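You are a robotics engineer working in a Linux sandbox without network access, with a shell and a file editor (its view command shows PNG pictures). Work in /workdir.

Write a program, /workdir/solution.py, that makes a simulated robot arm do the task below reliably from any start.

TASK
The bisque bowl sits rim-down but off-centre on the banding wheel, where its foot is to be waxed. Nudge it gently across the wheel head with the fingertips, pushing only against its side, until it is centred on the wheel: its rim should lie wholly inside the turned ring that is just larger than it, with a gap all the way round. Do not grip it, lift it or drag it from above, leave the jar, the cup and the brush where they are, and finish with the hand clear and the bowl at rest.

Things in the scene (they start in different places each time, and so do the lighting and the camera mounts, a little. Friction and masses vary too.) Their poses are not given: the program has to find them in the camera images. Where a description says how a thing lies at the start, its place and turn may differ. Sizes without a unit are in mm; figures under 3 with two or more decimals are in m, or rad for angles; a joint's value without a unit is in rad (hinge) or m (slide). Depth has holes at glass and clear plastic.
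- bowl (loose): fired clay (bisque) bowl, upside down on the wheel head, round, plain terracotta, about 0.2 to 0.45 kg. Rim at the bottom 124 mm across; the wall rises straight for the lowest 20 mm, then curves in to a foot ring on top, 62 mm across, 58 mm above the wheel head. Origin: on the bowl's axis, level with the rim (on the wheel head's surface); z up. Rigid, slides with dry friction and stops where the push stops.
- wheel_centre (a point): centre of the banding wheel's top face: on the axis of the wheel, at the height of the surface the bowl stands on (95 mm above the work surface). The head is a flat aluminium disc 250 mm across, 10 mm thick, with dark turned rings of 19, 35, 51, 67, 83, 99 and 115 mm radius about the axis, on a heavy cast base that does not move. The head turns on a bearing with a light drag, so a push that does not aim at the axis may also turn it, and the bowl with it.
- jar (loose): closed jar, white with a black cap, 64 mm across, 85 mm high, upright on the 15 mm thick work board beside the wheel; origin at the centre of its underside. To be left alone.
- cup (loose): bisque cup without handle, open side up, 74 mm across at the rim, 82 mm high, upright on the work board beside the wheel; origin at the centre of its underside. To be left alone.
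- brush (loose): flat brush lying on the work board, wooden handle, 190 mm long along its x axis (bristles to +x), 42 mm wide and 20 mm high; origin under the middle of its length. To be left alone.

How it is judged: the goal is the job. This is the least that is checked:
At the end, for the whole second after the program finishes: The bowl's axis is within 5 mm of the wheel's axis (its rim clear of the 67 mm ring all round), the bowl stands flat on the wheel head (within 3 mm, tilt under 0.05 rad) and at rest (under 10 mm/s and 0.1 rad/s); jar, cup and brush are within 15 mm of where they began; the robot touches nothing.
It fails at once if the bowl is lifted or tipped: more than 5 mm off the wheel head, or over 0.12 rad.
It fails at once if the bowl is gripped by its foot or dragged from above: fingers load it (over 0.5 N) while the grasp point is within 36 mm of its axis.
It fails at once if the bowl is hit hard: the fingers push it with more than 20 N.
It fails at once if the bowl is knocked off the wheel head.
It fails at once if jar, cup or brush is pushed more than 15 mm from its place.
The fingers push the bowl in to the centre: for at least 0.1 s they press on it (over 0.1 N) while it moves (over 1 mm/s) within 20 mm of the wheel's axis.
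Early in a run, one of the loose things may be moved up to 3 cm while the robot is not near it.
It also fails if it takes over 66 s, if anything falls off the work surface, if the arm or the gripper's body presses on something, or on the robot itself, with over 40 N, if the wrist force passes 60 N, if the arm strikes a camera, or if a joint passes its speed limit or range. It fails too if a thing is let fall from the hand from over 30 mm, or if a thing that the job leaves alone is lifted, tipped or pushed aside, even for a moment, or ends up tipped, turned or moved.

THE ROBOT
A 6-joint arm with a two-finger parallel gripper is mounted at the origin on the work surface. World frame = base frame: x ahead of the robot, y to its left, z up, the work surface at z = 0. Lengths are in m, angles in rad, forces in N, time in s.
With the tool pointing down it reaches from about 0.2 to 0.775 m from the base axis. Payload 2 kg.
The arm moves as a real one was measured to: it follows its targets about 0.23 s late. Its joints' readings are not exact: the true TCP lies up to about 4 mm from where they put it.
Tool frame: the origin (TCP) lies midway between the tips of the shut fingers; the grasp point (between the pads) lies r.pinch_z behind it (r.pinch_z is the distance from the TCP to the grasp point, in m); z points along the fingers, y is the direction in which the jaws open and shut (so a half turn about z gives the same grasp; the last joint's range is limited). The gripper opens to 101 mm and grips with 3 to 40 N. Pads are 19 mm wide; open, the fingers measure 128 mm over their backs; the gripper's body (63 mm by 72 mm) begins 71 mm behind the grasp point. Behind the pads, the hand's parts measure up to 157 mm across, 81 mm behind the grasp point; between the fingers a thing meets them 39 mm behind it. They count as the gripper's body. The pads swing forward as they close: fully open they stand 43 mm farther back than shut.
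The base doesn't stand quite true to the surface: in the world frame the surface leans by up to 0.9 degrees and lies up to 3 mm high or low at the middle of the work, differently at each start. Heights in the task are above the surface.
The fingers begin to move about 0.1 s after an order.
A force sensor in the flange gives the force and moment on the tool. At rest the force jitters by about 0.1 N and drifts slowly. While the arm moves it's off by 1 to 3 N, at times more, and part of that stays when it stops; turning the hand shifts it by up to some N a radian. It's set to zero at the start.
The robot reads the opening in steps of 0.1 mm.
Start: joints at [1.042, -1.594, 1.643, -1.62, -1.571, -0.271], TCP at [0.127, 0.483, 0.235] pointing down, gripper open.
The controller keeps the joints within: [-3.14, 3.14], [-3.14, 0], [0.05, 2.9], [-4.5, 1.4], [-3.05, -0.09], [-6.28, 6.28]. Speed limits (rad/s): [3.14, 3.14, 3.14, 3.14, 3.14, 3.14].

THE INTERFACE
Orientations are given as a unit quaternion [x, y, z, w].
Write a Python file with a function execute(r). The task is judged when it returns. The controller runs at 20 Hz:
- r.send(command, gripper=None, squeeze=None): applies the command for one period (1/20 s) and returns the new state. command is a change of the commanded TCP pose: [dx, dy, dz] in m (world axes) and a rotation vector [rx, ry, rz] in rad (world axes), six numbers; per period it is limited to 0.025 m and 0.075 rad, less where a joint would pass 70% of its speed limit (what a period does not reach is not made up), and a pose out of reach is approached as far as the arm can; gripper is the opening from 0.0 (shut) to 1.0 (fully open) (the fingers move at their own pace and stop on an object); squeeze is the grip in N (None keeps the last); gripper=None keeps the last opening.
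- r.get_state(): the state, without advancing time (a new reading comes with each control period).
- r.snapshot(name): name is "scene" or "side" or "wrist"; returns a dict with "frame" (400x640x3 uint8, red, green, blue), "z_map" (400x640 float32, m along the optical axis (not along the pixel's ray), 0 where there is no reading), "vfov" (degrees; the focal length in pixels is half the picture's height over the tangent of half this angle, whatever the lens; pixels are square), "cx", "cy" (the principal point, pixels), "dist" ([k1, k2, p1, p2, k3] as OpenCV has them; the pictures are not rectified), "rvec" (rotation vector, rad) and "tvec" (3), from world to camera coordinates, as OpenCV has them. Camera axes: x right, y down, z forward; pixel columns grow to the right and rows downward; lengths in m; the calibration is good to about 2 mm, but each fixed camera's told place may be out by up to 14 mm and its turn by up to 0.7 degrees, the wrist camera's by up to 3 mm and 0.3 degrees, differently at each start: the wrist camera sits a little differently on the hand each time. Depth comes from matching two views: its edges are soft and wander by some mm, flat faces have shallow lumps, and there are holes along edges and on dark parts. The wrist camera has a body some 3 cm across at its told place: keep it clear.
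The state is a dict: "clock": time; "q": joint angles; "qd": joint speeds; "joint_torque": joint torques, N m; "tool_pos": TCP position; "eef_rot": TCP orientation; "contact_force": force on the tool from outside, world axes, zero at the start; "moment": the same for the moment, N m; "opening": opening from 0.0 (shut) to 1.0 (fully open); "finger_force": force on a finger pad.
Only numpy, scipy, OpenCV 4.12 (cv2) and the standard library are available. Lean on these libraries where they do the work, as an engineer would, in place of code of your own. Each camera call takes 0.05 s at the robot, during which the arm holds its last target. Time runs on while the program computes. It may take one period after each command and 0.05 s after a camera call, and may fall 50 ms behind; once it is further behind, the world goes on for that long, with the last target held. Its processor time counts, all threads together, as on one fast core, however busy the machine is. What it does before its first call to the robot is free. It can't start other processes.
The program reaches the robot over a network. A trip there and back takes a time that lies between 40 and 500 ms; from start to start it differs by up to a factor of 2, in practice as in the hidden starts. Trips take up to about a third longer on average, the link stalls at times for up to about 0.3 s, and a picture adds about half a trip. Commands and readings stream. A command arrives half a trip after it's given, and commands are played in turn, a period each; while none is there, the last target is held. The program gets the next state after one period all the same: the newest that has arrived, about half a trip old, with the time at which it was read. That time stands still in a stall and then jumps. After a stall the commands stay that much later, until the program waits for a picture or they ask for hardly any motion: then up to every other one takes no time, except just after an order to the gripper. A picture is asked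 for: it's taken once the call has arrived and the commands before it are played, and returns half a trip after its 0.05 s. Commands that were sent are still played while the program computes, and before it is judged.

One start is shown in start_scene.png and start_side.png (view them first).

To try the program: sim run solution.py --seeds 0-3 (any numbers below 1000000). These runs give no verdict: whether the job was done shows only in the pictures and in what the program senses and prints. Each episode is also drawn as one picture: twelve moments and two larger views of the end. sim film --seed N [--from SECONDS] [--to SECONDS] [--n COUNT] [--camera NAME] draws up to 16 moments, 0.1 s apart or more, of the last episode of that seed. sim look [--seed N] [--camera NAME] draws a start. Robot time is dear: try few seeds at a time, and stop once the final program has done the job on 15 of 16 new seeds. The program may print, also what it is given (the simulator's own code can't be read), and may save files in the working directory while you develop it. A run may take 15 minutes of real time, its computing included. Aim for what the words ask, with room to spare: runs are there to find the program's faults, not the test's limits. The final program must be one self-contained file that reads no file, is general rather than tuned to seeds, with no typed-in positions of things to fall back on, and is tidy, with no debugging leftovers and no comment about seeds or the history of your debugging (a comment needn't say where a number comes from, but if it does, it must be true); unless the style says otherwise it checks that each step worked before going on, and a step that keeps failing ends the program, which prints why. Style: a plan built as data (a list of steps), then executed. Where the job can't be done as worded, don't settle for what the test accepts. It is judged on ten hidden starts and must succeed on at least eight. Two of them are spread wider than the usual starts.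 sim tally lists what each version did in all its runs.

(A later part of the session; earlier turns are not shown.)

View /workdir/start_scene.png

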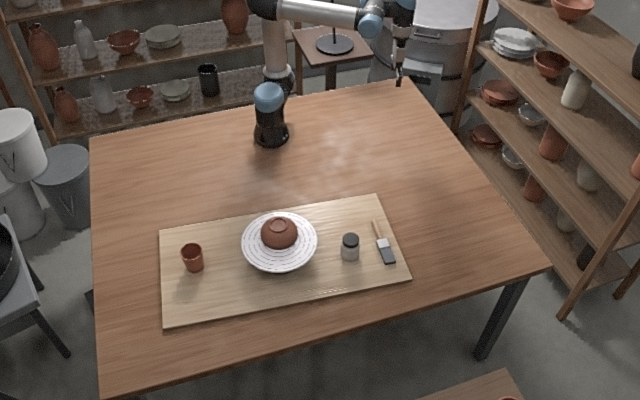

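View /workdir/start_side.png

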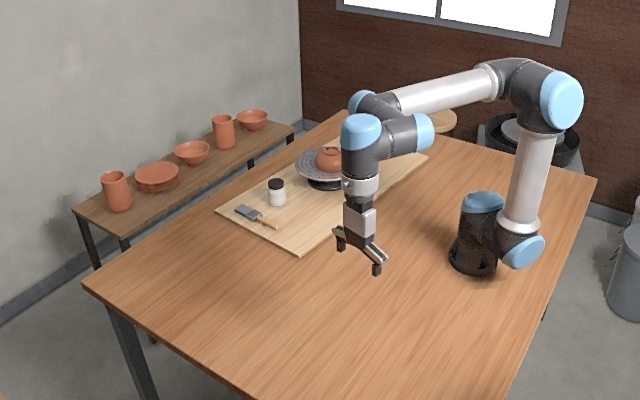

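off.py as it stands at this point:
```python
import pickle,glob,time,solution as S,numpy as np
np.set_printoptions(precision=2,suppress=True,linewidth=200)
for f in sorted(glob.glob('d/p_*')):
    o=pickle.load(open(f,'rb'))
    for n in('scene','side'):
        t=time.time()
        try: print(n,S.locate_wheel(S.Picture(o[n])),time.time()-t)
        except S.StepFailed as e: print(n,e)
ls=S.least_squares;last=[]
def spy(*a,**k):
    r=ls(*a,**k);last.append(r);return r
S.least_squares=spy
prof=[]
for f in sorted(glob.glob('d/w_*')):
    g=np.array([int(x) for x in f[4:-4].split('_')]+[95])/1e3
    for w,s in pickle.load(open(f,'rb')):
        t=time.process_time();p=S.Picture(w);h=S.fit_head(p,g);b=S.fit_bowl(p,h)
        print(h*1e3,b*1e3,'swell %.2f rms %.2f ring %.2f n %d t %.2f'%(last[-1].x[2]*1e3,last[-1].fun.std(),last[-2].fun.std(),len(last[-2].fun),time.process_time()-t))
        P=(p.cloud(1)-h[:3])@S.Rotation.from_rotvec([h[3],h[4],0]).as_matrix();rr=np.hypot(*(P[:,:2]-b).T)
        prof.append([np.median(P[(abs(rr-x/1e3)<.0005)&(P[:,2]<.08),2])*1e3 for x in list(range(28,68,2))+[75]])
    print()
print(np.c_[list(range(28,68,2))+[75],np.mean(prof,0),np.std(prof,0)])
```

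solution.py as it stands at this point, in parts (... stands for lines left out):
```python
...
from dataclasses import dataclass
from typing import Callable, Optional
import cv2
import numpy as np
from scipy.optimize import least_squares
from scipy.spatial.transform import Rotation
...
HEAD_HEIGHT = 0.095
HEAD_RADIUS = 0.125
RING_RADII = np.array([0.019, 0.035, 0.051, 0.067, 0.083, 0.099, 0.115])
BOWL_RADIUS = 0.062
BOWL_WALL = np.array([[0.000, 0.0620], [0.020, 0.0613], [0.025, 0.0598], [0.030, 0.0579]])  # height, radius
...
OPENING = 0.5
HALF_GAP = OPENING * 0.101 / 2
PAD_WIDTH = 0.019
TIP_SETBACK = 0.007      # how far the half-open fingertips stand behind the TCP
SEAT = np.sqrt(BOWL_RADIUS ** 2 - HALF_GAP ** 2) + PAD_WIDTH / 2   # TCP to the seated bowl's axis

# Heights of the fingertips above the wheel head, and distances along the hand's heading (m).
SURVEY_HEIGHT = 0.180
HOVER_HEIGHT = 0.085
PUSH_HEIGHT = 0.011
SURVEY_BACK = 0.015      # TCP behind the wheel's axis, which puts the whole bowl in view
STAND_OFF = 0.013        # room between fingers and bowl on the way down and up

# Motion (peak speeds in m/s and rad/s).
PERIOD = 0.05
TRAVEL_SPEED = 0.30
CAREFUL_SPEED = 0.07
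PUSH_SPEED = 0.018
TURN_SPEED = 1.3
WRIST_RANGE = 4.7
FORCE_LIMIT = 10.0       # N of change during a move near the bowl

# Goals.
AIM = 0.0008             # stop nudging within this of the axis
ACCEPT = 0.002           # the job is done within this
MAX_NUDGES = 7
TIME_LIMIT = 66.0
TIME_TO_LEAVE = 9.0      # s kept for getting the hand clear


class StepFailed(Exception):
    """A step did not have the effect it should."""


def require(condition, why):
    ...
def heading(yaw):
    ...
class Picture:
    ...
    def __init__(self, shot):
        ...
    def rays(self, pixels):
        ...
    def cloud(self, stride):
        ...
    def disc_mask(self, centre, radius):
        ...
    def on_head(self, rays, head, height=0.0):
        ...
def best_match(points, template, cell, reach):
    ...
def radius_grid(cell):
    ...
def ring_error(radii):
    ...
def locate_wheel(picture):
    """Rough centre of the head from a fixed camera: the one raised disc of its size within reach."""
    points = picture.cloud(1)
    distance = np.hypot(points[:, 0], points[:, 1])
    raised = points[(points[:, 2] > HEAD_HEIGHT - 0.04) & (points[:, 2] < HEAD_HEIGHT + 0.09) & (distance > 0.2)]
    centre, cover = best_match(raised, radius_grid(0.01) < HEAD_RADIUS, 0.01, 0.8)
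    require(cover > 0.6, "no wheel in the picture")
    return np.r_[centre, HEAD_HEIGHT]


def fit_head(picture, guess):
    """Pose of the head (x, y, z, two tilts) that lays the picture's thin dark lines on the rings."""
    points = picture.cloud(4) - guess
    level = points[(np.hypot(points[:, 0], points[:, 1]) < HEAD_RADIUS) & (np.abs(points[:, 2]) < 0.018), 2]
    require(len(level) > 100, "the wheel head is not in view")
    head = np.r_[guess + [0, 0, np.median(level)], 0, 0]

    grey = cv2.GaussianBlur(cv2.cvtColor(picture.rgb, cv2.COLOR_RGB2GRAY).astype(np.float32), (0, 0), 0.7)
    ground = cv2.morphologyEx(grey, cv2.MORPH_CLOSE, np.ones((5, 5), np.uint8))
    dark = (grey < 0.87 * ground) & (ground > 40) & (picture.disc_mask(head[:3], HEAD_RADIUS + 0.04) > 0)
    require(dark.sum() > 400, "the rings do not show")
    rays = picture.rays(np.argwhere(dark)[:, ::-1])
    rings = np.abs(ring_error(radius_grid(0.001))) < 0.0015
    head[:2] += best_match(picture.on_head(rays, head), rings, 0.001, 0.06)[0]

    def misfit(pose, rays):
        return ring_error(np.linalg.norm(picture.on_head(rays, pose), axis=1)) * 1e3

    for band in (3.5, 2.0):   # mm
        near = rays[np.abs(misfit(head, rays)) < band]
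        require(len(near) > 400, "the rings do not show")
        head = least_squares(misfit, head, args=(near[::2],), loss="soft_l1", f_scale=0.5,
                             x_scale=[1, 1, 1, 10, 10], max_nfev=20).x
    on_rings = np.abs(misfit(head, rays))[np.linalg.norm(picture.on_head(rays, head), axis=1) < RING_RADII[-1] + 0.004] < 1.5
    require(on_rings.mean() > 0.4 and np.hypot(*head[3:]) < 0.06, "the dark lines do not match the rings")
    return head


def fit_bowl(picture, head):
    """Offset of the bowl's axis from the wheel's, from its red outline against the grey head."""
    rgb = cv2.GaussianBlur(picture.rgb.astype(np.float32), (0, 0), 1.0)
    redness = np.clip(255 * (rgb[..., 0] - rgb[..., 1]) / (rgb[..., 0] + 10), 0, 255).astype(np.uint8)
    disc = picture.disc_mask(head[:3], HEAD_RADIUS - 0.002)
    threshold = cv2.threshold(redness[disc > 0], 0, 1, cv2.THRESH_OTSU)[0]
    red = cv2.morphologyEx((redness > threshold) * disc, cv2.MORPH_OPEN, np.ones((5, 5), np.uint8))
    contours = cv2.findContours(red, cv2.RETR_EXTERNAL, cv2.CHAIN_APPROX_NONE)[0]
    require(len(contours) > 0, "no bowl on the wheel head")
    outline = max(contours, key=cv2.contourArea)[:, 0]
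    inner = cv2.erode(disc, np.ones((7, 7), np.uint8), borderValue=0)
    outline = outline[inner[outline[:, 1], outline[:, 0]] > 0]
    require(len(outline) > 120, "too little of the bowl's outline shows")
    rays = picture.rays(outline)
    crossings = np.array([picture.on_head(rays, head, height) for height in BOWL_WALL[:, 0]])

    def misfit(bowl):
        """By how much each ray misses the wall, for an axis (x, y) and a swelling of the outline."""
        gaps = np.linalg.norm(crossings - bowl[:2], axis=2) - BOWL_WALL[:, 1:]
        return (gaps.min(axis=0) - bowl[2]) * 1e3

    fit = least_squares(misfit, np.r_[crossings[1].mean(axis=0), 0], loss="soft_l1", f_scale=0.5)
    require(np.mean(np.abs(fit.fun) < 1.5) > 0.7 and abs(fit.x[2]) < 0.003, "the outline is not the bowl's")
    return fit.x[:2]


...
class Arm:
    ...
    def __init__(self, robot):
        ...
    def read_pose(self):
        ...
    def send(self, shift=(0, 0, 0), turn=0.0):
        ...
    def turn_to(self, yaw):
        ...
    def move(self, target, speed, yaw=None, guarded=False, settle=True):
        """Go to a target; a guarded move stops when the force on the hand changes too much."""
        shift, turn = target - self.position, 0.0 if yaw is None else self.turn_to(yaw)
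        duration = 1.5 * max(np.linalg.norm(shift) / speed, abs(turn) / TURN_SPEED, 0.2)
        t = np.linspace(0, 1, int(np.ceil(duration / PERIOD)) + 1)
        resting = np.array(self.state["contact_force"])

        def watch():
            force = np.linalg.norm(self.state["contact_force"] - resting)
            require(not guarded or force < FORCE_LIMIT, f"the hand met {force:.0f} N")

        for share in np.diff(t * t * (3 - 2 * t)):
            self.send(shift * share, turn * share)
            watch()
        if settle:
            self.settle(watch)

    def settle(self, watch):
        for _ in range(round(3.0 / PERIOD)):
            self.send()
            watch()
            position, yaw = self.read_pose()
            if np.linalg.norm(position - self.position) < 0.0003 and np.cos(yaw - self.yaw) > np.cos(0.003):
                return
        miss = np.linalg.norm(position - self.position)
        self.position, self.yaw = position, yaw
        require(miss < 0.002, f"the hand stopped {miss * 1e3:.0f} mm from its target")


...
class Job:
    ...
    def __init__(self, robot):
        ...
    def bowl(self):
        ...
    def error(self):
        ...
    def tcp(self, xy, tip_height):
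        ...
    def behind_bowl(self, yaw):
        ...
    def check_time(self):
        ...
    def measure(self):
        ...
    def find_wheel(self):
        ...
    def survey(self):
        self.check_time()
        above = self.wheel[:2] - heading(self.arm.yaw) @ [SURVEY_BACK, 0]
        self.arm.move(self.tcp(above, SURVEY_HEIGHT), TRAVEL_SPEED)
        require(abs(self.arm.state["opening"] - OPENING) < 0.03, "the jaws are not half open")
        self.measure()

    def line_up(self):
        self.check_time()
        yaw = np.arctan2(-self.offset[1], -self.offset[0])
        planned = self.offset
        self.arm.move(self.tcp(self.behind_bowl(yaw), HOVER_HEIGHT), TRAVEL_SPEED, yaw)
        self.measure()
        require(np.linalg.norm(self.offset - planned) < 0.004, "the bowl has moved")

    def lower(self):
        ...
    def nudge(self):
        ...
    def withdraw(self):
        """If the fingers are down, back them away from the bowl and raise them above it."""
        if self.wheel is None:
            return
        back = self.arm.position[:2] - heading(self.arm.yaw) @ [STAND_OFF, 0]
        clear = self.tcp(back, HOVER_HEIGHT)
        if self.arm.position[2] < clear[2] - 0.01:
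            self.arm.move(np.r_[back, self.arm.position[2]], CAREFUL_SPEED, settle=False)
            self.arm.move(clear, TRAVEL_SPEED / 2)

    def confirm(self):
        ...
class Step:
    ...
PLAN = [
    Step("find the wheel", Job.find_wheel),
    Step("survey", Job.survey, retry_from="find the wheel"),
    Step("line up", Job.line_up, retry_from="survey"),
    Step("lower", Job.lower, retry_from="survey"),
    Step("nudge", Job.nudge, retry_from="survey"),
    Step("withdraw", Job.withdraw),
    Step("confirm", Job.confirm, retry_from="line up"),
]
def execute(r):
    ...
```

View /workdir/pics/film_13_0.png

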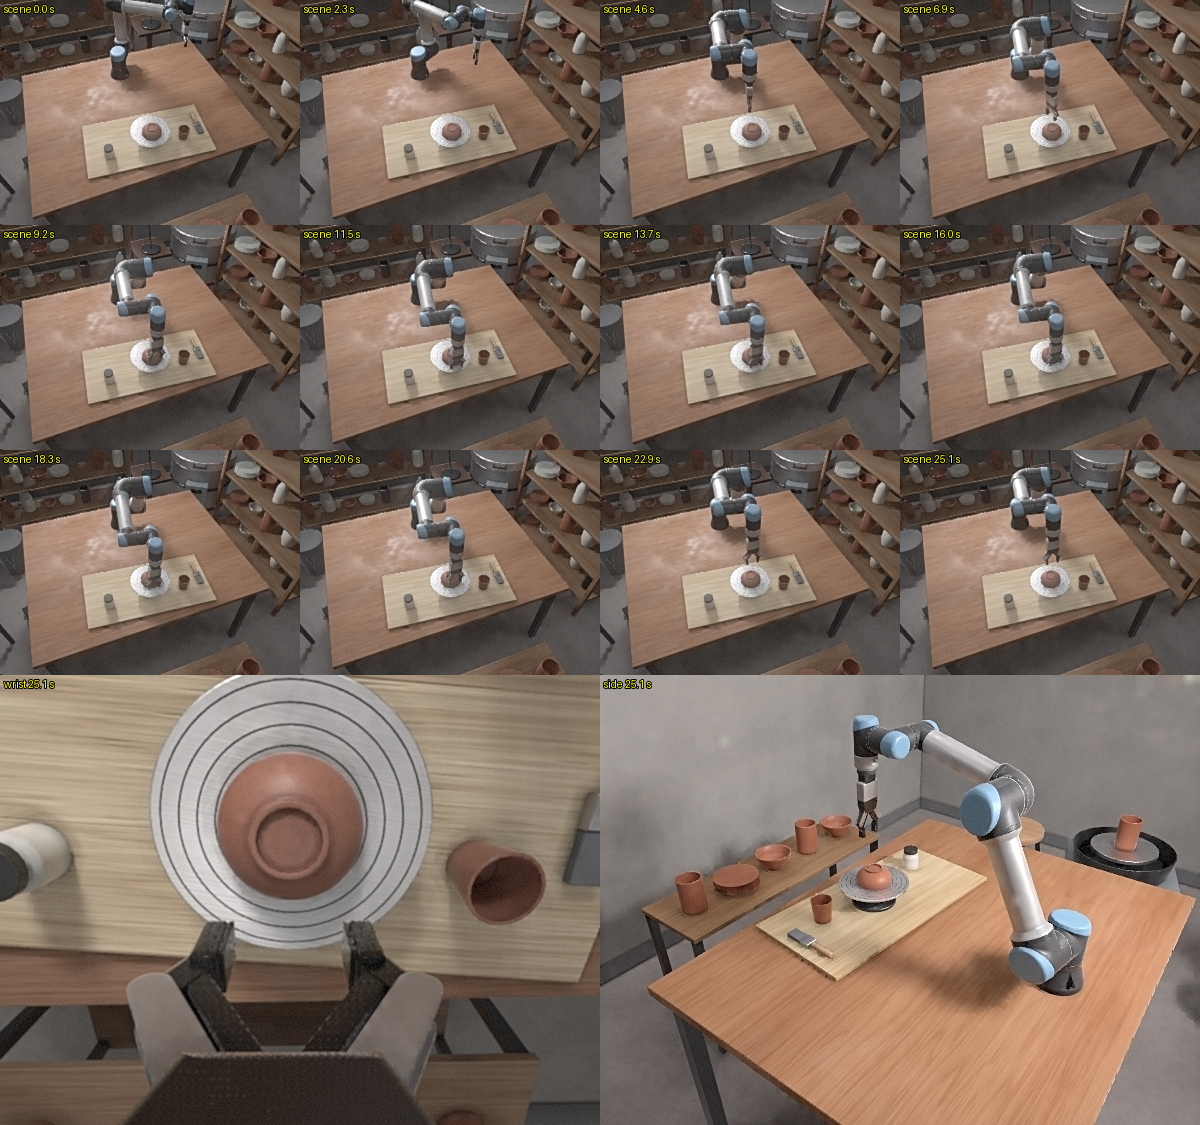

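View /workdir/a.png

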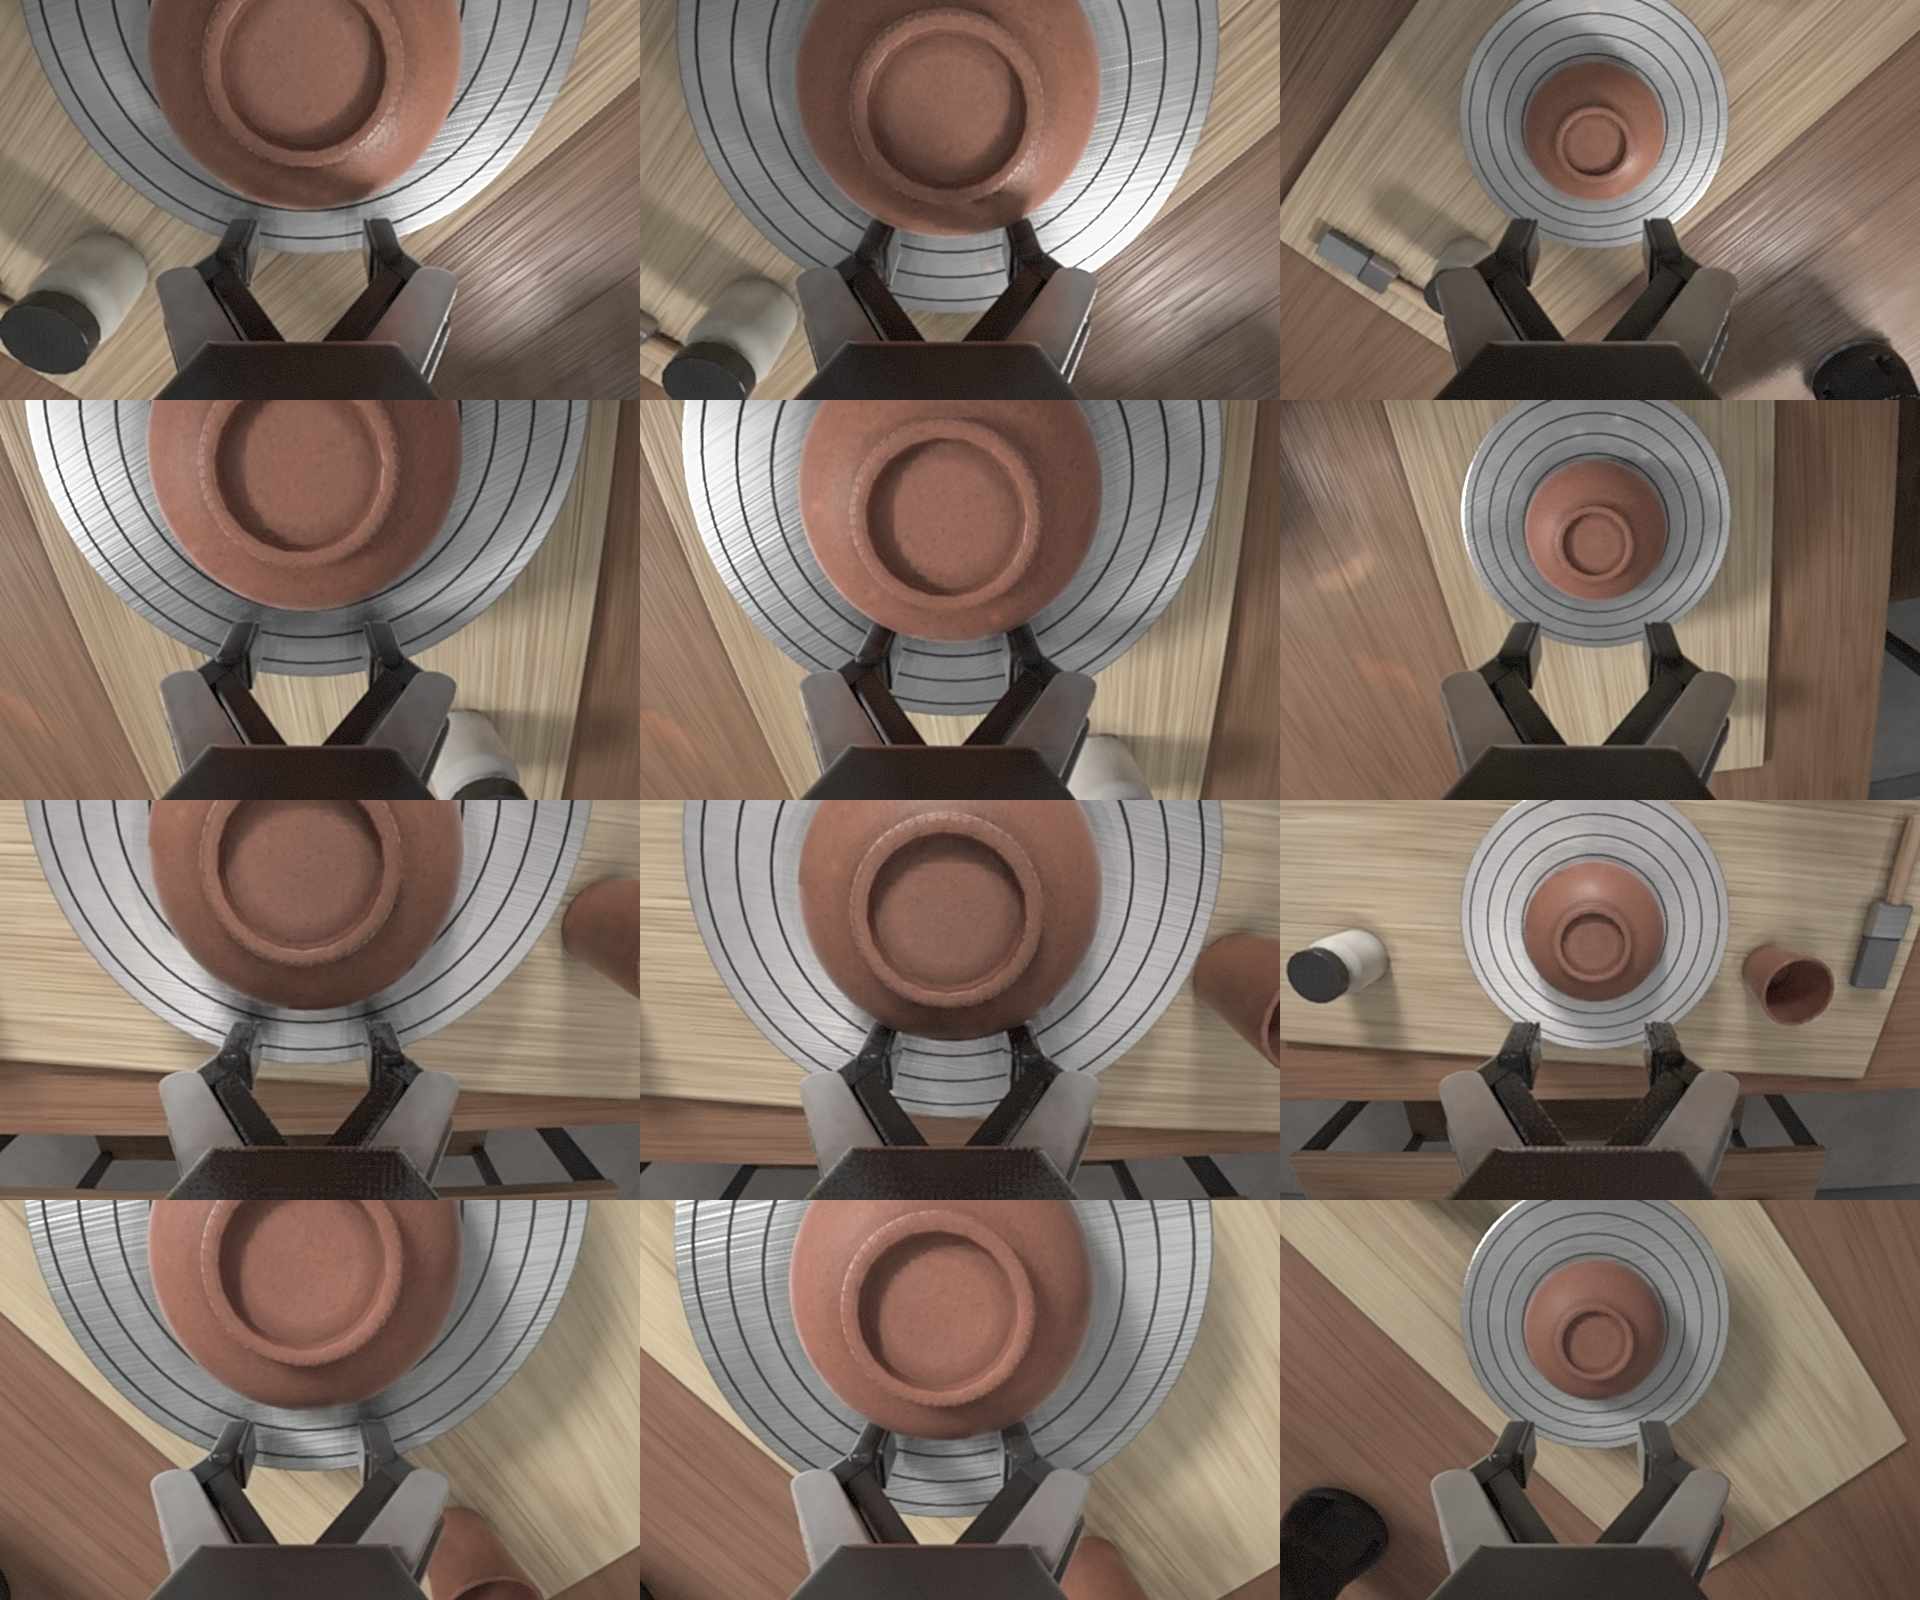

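```bash
cd /workdir; (cat solution.py; cat <<'E'
def execute(r):
    p=Picture(r.snapshot('scene'));w=locate_wheel(p)
    P=p.cloud(1);d=np.hypot(P[:,0],P[:,1]);Q=P[(P[:,2]>.055)&(P[:,2]<.185)&(d>.2)]
    print('W',np.round(w[:2],2),round(np.hypot(*w[:2]),3),best_match(Q,radius_grid(.01)<.125,.01,.8)[1],best_match(Q[np.hypot(*(Q[:,:2]-w[:2]).T)>.15],radius_grid(.01)<.125,.01,.8))
E
) > probe.py; sim run probe.py --seeds 10-29 | grep 'W '
cat > off.py <<'E'
import pickle,glob,solution as S,numpy as np,cv2,collections
rng=np.random.default_rng(0)
def gam(f,g): return np.clip(f*np.array(g),0,255)
mods={'none':lambda f:f,'dark':lambda f:f*.45+rng.normal(0,2,f.shape),'bright':lambda f:f*1.5,'warm':lambda f:gam(f,[1.15,1,.8]),'cold':lambda f:gam(f,[.87,1,1.15]),'noise':lambda f:f+rng.normal(0,6,f.shape),'blur':lambda f:cv2.GaussianBlur(f,(0,0),.9)}
res=collections.defaultdict(list)
for f in sorted(glob.glob('d/r_*')):
    o=pickle.load(open(f,'rb'));g=S.locate_wheel(S.Picture(o[0]))
    for w in o[1:]:
        p=S.Picture(w);h=S.fit_head(p,g);b=S.fit_bowl(p,h);g=h[:3]
        for k,m in mods.items():
            p=S.Picture(dict(w,frame=np.clip(m(w['frame'].astype('f4')),0,255).astype('u1')))
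            try:
                h2=S.fit_head(p,g+np.r_[rng.uniform(-.035,.035,2),rng.uniform(-.008,.008)]);res[k].append(np.linalg.norm(S.fit_bowl(p,h2)-b)*1e3)
            except S.StepFailed as e: res[k].append(np.nan);print(k,e)
for k,v in res.items(): print(k,np.nanmax(v).round(2),np.isnan(v).sum(),len(v))
E
python3 off.py
```

```text
    W [ 0.59 -0.11] 0.6 0.9447852760736196 (array([0.55, 0.15]), np.float64(0.09815951700347089))
    W [0.58 0.1 ] 0.589 0.9856850715746421 (array([-0.51,  0.8 ]), np.float64(0.11042944785276074))
    W [0.63 0.08] 0.635 0.9488752556237219 (array([ 0.54, -0.14]), np.float64(0.08384458857811301))
    W [0.58 0.22] 0.62 0.9754601226993865 (array([0.46, 0.39]), np.float64(0.1574642126789366))
    W [ 0.65 -0.1 ] 0.658 0.9529652351738241 (array([ 0.55, -0.38]), np.float64(0.12269939430408439))
    W [0.57 0.01] 0.57 0.9754601226993865 (array([0.57, 0.21]), np.float64(0.08793456812821526))
    W [0.54 0.03] 0.541 0.9754601226993865 (array([0.51, 0.23]), np.float64(0.10838447367974342))
    W [ 0.49 -0.12] 0.504 0.9734151329243353 (array([ 0.45, -0.3 ]), np.float64(0.08793456812821526))
    W [0.59 0.1 ] 0.598 0.9284253578732107 (array([ 0.53, -0.18]), np.float64(0.10633946830265849))
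    W [0.63 0.08] 0.635 0.9754601226993865 (array([ 0.55, -0.22]), np.float64(0.1411042944785276))
    W [0.5  0.07] 0.505 0.9243353783231084 (array([ 0.49, -0.2 ]), np.float64(0.10429447852760736))
    W [0.59 0.04] 0.591 0.9529652351738241 (array([0.62, 0.25]), np.float64(0.2167689161554192))
    W [0.53 0.04] 0.532 0.9672800387829116 (array([ 0.56, -0.33]), np.float64(0.11860942255499904))
    W [0.5 0.1] 0.51 0.9366053169734151 (array([0.47, 0.38]), np.float64(0.14314928425357873))
    W [ 0.44 -0.03] 0.441 0.8977505112474438 (array([0.43, 0.22]), np.float64(0.0899795579032664))
    W [ 0.42 -0.18] 0.457 0.9468302658486708 (array([ 0.48, -0.39]), np.float64(0.12678938165520354))
    W [ 0.49 -0.02] 0.49 0.9570552147239264 (array([ 0.49, -0.31]), np.float64(0.09611453502943666))
    W [0.67 0.1 ] 0.677 0.9366053169734151 (array([0.72, 0.39]), np.float64(0.09611452722841976))
    W [0.49 0.22] 0.537 0.9754600602912513 (array([0.52, 0.45]), np.float64(0.15950920245398773))
    W [ 0.57 -0.09] 0.577 0.9284252954650755 (array([ 0.56, -0.34]), np.float64(0.130879345603272))
cold the outline is not the bowl's
cold the outline is not the bowl's
none 0.09 0 32
dark 0.52 0 32
bright 0.79 0 32
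warm 0.15 0 32
cold 0.4 2 32
noise 0.27 0 32
blur 0.24 0 32
```

```bash
cd /workdir; python3 - <<'E'
s=open('solution.py').read()
def rep(a,b):
    global s
    assert s.count(a)==1,a
    s=s.replace(a,b)
rep("np.clip(255 * (rgb[..., 0] - rgb[..., 1]) / (rgb[..., 0] + 10), 0, 255)","np.clip(100 + 255 * (rgb[..., 0] - rgb[..., 1]) / (rgb[..., 0] + 10), 0, 255)")
rep("""    on_rings = np.abs(misfit(head, rays))[np.linalg.norm(picture.on_head(rays, head), axis=1) < RING_RADII[-1] + 0.004] < 1.5
""","""    radii = np.linalg.norm(picture.on_head(rays, head), axis=1)
    on_rings = np.abs(ring_error(radii[radii < RING_RADII[-1] + 0.004])) < 0.0015
""")
rep("""    distance = np.hypot(points[:, 0], points[:, 1])
    raised = points[(points[:, 2] > HEAD_HEIGHT - 0.04) & (points[:, 2] < HEAD_HEIGHT + 0.09) & (distance > 0.2)]
""","""    distance, height = np.hypot(points[:, 0], points[:, 1]), points[:, 2] - HEAD_HEIGHT
    raised = points[(height > -0.04) & (height < 0.09) & (distance > 0.2) & (distance < REACH + HEAD_RADIUS)]
""")
rep("radius_grid(0.01) < HEAD_RADIUS, 0.01, 0.8)","radius_grid(0.01) < HEAD_RADIUS, 0.01, REACH)")
rep("WRIST_RANGE = 4.7\n","WRIST_RANGE = 4.7        # rad of the last joint, either way\nREACH = 0.845            # m from the base axis, with the hand upright just above the wheel\n")
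rep("""        shift, turn = target - self.position, 0.0 if""","""        require(np.hypot(*target[:2]) < REACH, "the place for the hand is out of reach")
        shift, turn = target - self.position, 0.0 if""")
rep("""        back = self.arm.position[:2] - heading(self.arm.yaw) @ [STAND_OFF, 0]
""","""        back = self.arm.position[:2] - heading(self.arm.yaw) @ [STAND_OFF / 2, 0]
""")
rep("on the way down and up","on the way down")
rep("TIME_TO_LEAVE = 9.0      # s kept for getting the hand clear","TIME_TO_LEAVE = 11.0     # s kept for ending a move and getting the hand clear")
rep("""    def settle(self, watch):
""","""    def settle(self, watch):
        \"\"\"Hold the target until the readings show that the hand has arrived.\"\"\"
""")
rep("""# Goals.
""","""# Goals (m) and budgets.
""")
rep("""        self.check_time()
        above =""","""        above =""")
open('solution.py','w').write(s)
E
python3 off.py
cat > fault.py <<'E'

_n=Job.nudge;_c=[0]
def _nudge(s):
    _n(s);_c[0]+=1
    if _c[0]==1:
        d=.048 if s.wheel[0]<.55 else .004
        print('FORCED OVERSHOOT',d)
        s.arm.move(s.arm.position+np.r_[heading(s.arm.yaw)@[d,0],0],.03)
PLAN[4]=Step('nudge',_nudge,retry_from='survey')
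E
cat solution.py tail.py fault.py > dev.py; sim run dev.py --seeds 24-24;sim run dev.py --seeds 27-27
```

```text
none 0.09 0 32
dark 0.48 0 32
bright 0.78 0 32
warm 0.14 0 32
cold 0.17 0 32
noise 0.31 0 32
blur 0.24 0 32
seed 24: ran (46.09 s)
  peaks (forces smoothed over 0.04 s; joint_speed as a share of its limit): {'wrist_N': 3.11, 'joint_speed': 0.44}
  printed:
    t4.1 h181 wheel [458.  -27.4  93.7] err [ 36.6 -23.9] seat [-14.6   7.2] yaw1.31
    t5.9 h85 wheel [459.7 -27.6  94.2] err [43.5 -0.5] seat [80.5 -0.8] yaw0.74
    t8.5 h11 wheel [459.8 -27.8  94. ] err [43.2 -0.3] seat [79.4 -0.4] yaw0.74
    t12.7 h11 wheel [459.9 -27.2  93.8] err [16.4 -1.1] seat [67.5  1.3] yaw0.74
    t14.5 h11 wheel [459.8 -27.1  93.8] err [ 6.5 -0.2] seat [67.6  1.2] yaw0.74
    t15.9 h11 wheel [459.7 -27.2  93.7] err [ 2.4 -0.2] seat [67.6  1.2] yaw0.74
    t17.1 h11 wheel [459.7 -27.4  93.8] err [-0.2 -0.1] seat [67.7  1.3] yaw0.74
    FORCED OVERSHOOT 0.048
    t23.9 h180 wheel [459.6 -27.   93.6] err [-48.5   0. ] seat [63.8  0.3] yaw0.74
    t23.9 h180 wheel [459.6 -27.   93.6] err [-48.5  -0. ] seat [63.7  0.4] yaw0.74
    'confirm' failed: the bowl is 48.5 mm off centre
    t28.8 h86 wheel [458.1 -31.2  92.9] err [49.7  0. ] seat [83.3  3.4] yaw-2.41
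    t31.4 h11 wheel [457.4 -31.5  92.8] err [50.3  0.1] seat [80.8  0.9] yaw-2.41
    t35.9 h11 wheel [457.9 -31.5  93.1] err [19.9  0.7] seat [67.6  1. ] yaw-2.41
    t37.7 h11 wheel [457.8 -31.8  93.1] err [8.1 0.5] seat [67.7  0.9] yaw-2.41
    t39.1 h11 wheel [457.9 -31.5  93.2] err [2.8 0. ] seat [67.9  0.9] yaw-2.41
    t40.3 h11 wheel [458.2 -31.1  93.2] err [-0.4 -0.1] seat [67.8  0.9] yaw-2.41
    t43.9 h180 wheel [458.8 -32.1  93.7] err [-0.3  0.3] seat [15.5  0.9] yaw-2.41
    t43.9 h179 wheel [458.9 -32.1  93.7] err [-0.4  0.3] seat [15.5  0.9] yaw-2.41
    Done: the bowl is 0.5 mm from the wheel's axis
seed 24 drawn, picture: /workdir/pics/film_34_24.png
1 run
seed 27: ran (37.68 s)
  peaks (forces smoothed over 0.04 s; joint_speed as a share of its limit): {'wrist_N': 1.7, 'joint_speed': 0.41}
  printed:
    t4.4 h177 wheel [678.9  80.5  97.6] err [  6.3 -24.8] seat [-7.8 11.2] yaw1.31
    t7.2 h84 wheel [676.3  78.   98.4] err [26.3 -0.2] seat [75.8 -2.3] yaw-0.01
    t10.0 h11 wheel [676.1  78.3  98.4] err [25.7 -0.1] seat [79.5  0.1] yaw-0.01
    t13.4 h11 wheel [675.3  78.4  98.1] err [9.8 2.8] seat [65.8 -2.7] yaw-0.01
    t15.0 h11 wheel [675.6  78.5  98.1] err [4.1 1.4] seat [65.9 -2.9] yaw-0.01
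    t16.4 h11 wheel [675.5  78.5  98. ] err [0.  0.1] seat [65.9 -3. ] yaw-0.01
    FORCED OVERSHOOT 0.004
    t21.2 h180 wheel [675.4  78.   97.7] err [-3.6 -0.5] seat [18.4 -0. ] yaw-0.01
    t21.2 h180 wheel [675.4  78.   97.6] err [-3.6 -0.4] seat [18.4 -0.1] yaw-0.01
    'confirm' failed: the bowl is 3.6 mm off centre
    t26.2 h85 wheel [674.1  85.1  97.1] err [ 4.5 -0.2] seat [78.4 -9.9] yaw-3.03
    t29.0 h11 wheel [674.1  84.9  97.2] err [ 5.  -0.2] seat [78.5 -2.8] yaw-3.03
    t31.5 h11 wheel [674.4  84.7  97.3] err [-0.4  0.4] seat [66.  -3.1] yaw-3.03
    t35.4 h180 wheel [675.1  85.1  97.5] err [-0.6  0.3] seat [14.8 -0.7] yaw-3.03
    t35.4 h180 wheel [675.2  85.1  97.6] err [-0.7  0.4] seat [14.8 -0.7] yaw-3.03
    Done: the bowl is 0.8 mm from the wheel's axis
seed 27 drawn, picture: /workdir/pics/film_35_27.png
1 run
```

```bash
cd /workdir; sed -i 's/^TIME_TO_LEAVE = 11.0/TIME_TO_LEAVE = 13.0/' solution.py; sim run solution.py --seeds 100-115 | tee final.log | grep -v '^  printed'; python3 -c "
import re,cv2,numpy as np
fs=re.findall(r'picture: (\S+)',open('final.log').read());print(len(fs))
im=[cv2.imread(f)[675:1050,60:540] for f in fs]
while len(im)%4: im.append(im[0]*0)
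cv2.imwrite('a.png',np.vstack([np.hstack(im[i:i+4]) for i in range(0,len(im),4)]))"
```

View /workdir/a.png

```text
seed 100: ran (24.52 s)
  peaks (forces smoothed over 0.04 s; joint_speed as a share of its limit): {'wrist_N': 1.43, 'joint_speed': 0.38}
    Done: the bowl is 0.3 mm from the wheel's axis
seed 101: ran (24.17 s)
  peaks (forces smoothed over 0.04 s; joint_speed as a share of its limit): {'wrist_N': 1.42, 'joint_speed': 0.43}
    Done: the bowl is 0.6 mm from the wheel's axis
seed 102: ran (24.26 s)
  peaks (forces smoothed over 0.04 s; joint_speed as a share of its limit): {'wrist_N': 1.04, 'joint_speed': 0.37}
    Done: the bowl is 0.3 mm from the wheel's axis
seed 103: ran (24.71 s)
  peaks (forces smoothed over 0.04 s; joint_speed as a share of its limit): {'wrist_N': 0.92, 'joint_speed': 0.36}
    Done: the bowl is 0.5 mm from the wheel's axis
seed 104: ran (23.0 s)
  peaks (forces smoothed over 0.04 s; joint_speed as a share of its limit): {'wrist_N': 1.13, 'joint_speed': 0.36}
    Done: the bowl is 0.2 mm from the wheel's axis
seed 105: ran (22.15 s)
  peaks (forces smoothed over 0.04 s; joint_speed as a share of its limit): {'wrist_N': 0.97, 'joint_speed': 0.43}
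    Done: the bowl is 0.4 mm from the wheel's axis
seed 106: ran (23.83 s)
  peaks (forces smoothed over 0.04 s; joint_speed as a share of its limit): {'wrist_N': 1.66, 'joint_speed': 0.37}
    Done: the bowl is 1.2 mm from the wheel's axis
seed 107: ran (23.5 s)
  peaks (forces smoothed over 0.04 s; joint_speed as a share of its limit): {'wrist_N': 2.37, 'joint_speed': 0.44}
    Done: the bowl is 0.6 mm from the wheel's axis
seed 108: ran (21.43 s)
  peaks (forces smoothed over 0.04 s; joint_speed as a share of its limit): {'wrist_N': 1.19, 'joint_speed': 0.39}
    Done: the bowl is 0.5 mm from the wheel's axis
seed 109: ran (31.87 s)
  peaks (forces smoothed over 0.04 s; joint_speed as a share of its limit): {'wrist_N': 0.96, 'joint_speed': 0.38}
    'confirm' failed: the bowl is 2.1 mm off centre
    Done: the bowl is 0.7 mm from the wheel's axis
seed 110: ran (21.62 s)
  peaks (forces smoothed over 0.04 s; joint_speed as a share of its limit): {'wrist_N': 1.06, 'joint_speed': 0.41}
    Done: the bowl is 0.9 mm from the wheel's axis
seed 111: ran (19.29 s)
  peaks (forces smoothed over 0.04 s; joint_speed as a share of its limit): {'wrist_N': 1.34, 'joint_speed': 0.35}
    Done: the bowl is 0.9 mm from the wheel's axis
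seed 112: ran (21.12 s)
  peaks (forces smoothed over 0.04 s; joint_speed as a share of its limit): {'wrist_N': 0.95, 'joint_speed': 0.4}
    Done: the bowl is 0.4 mm from the wheel's axis
seed 113: ran (19.67 s)
  peaks (forces smoothed over 0.04 s; joint_speed as a share of its limit): {'wrist_N': 0.97, 'joint_speed': 0.39}
    Done: the bowl is 1.5 mm from the wheel's axis
seed 114: ran (24.46 s)
  peaks (forces smoothed over 0.04 s; joint_speed as a share of its limit): {'wrist_N': 0.95, 'joint_speed': 0.36}
    Done: the bowl is 0.6 mm from the wheel's axis
seed 115: ran (19.51 s)
  peaks (forces smoothed over 0.04 s; joint_speed as a share of its limit): {'wrist_N': 0.95, 'joint_speed': 0.35}
    Done: the bowl is 0.2 mm from the wheel's axis
seed 100 drawn, picture: /workdir/pics/film_51_100.png
seed 101 drawn, picture: /workdir/pics/film_51_101.png
seed 102 drawn, picture: /workdir/pics/film_51_102.png
seed 103 drawn, picture: /workdir/pics/film_51_103.png
seed 104 drawn, picture: /workdir/pics/film_51_104.png
seed 105 drawn, picture: /workdir/pics/film_51_105.png
seed 106 drawn, picture: /workdir/pics/film_51_106.png
seed 107 drawn, picture: /workdir/pics/film_51_107.png
seed 108 drawn, picture: /workdir/pics/film_51_108.png
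seed 109 drawn, picture: /workdir/pics/film_51_109.png
seed 110 drawn, picture: /workdir/pics/film_51_110.png
seed 111 drawn, picture: /workdir/pics/film_51_111.png
seed 112 drawn, picture: /workdir/pics/film_51_112.png
seed 113 drawn, picture: /workdir/pics/film_51_113.png
seed 114 drawn, picture: /workdir/pics/film_51_114.png
seed 115 drawn, picture: /workdir/pics/film_51_115.png
16 run
16
```

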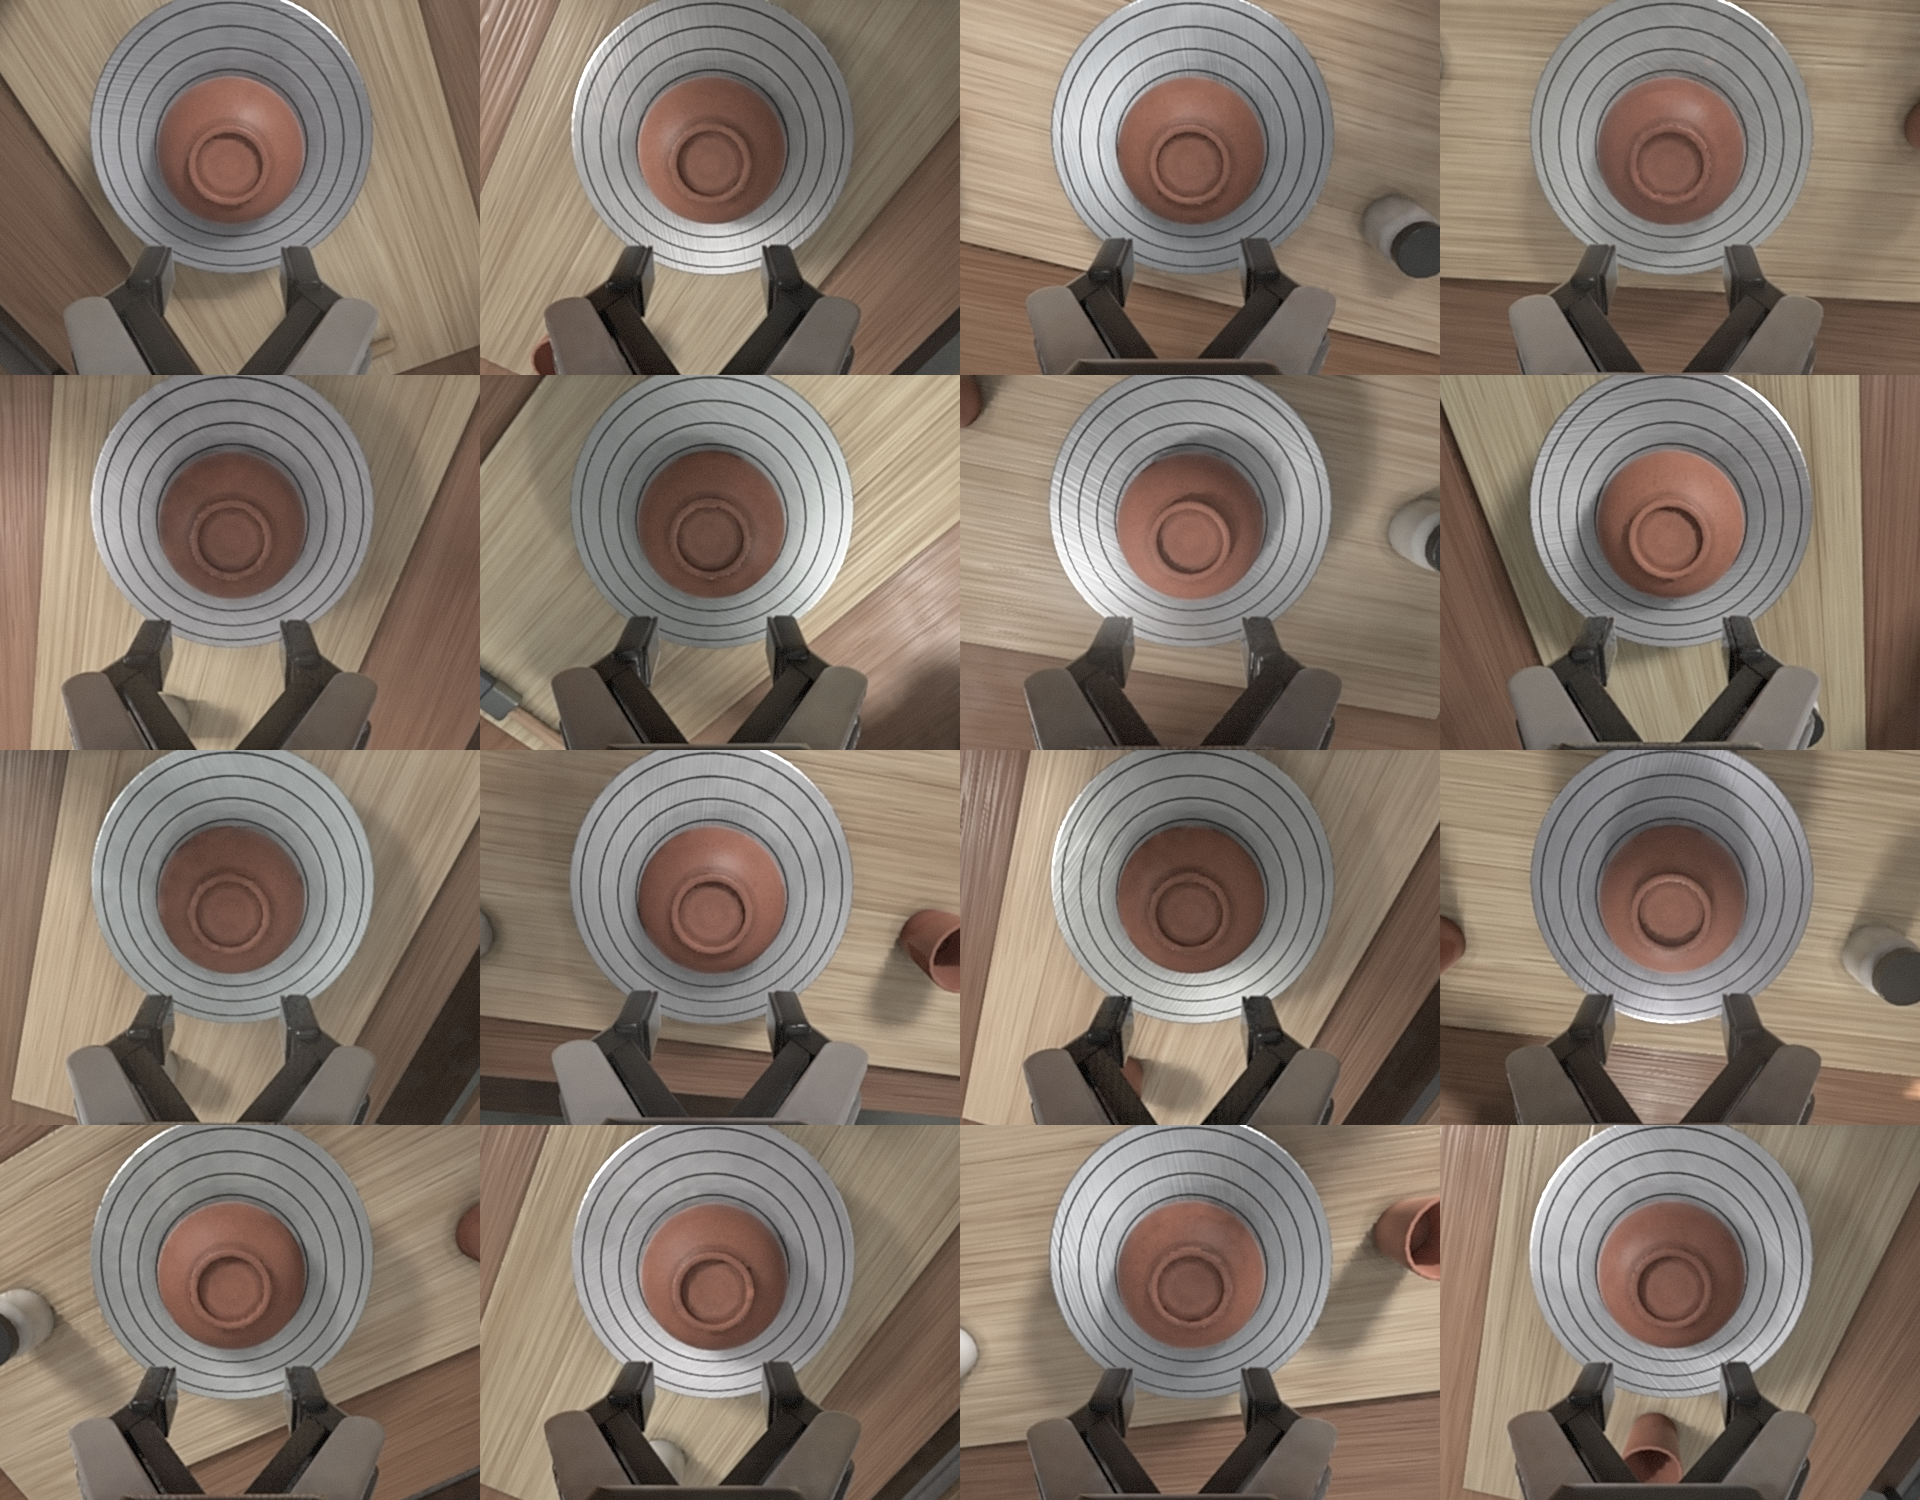

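View /workdir/pics/film_51_109.png

```bash
cd /workdir; sim tally; rm -f dev.py probe.py tail.py fault.py lib.py v.py off.py a.png; rm -rf d __pycache__; grep -n -i 'seed\|pickle\|debug' solution.py; ls
```

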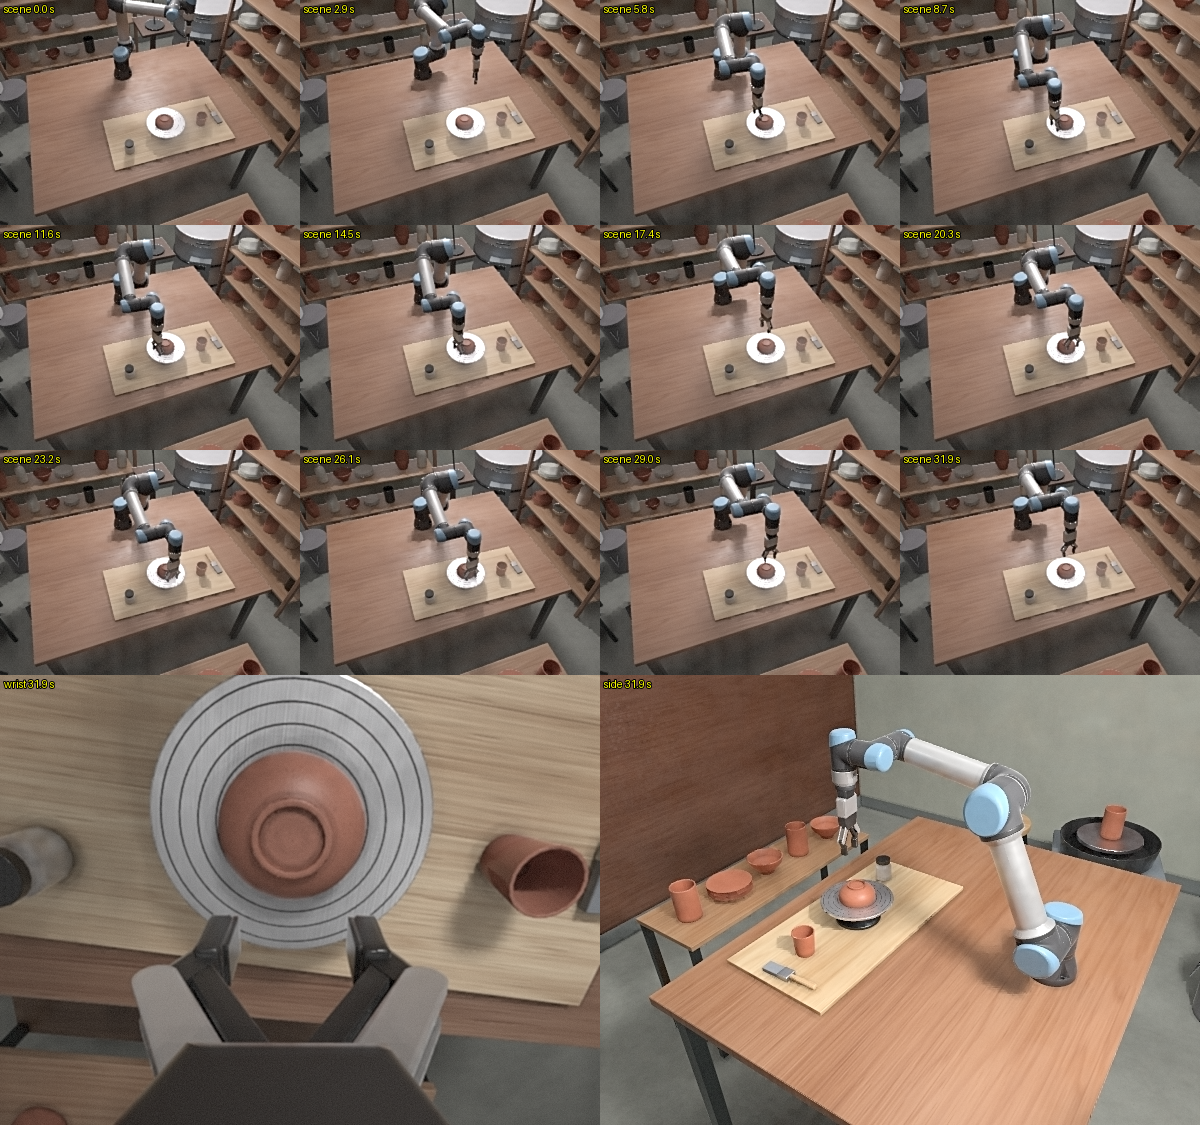

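```text
version 1, probe.py: 4 runs, on seeds 0-3; peak wrist force 0 N, highest fall 0 mm, largest shift of a thing to be left alone 0 mm
version 2, probe.py: 3 runs, on seeds 0-2; peak wrist force 1 N, highest fall 0 mm, largest shift of a thing to be left alone 0 mm
version 3, probe.py: 2 runs, on seeds 1-2; peak wrist force 12 N, highest fall 0 mm, largest shift of a thing to be left alone 0 mm
version 4, dev.py: 4 runs, on seeds 0-3; peak wrist force 2 N, highest fall 0 mm, largest shift of a thing to be left alone 0 mm
version 5, probe.py: 20 runs, on seeds 10-29; peak wrist force 0 N, highest fall 0 mm, largest shift of a thing to be left alone 0 mm
version 6, dev.py: 2 runs, on seeds 24,27; peak wrist force 3 N, highest fall 0 mm, largest shift of a thing to be left alone 0 mm
version 7, solution.py as it stands: 16 runs, on seeds 100-115; peak wrist force 2 N, highest fall 0 mm, largest shift of a thing to be left alone 0 mm
final.log
pics
solution.py
start_scene.png
start_side.png
```

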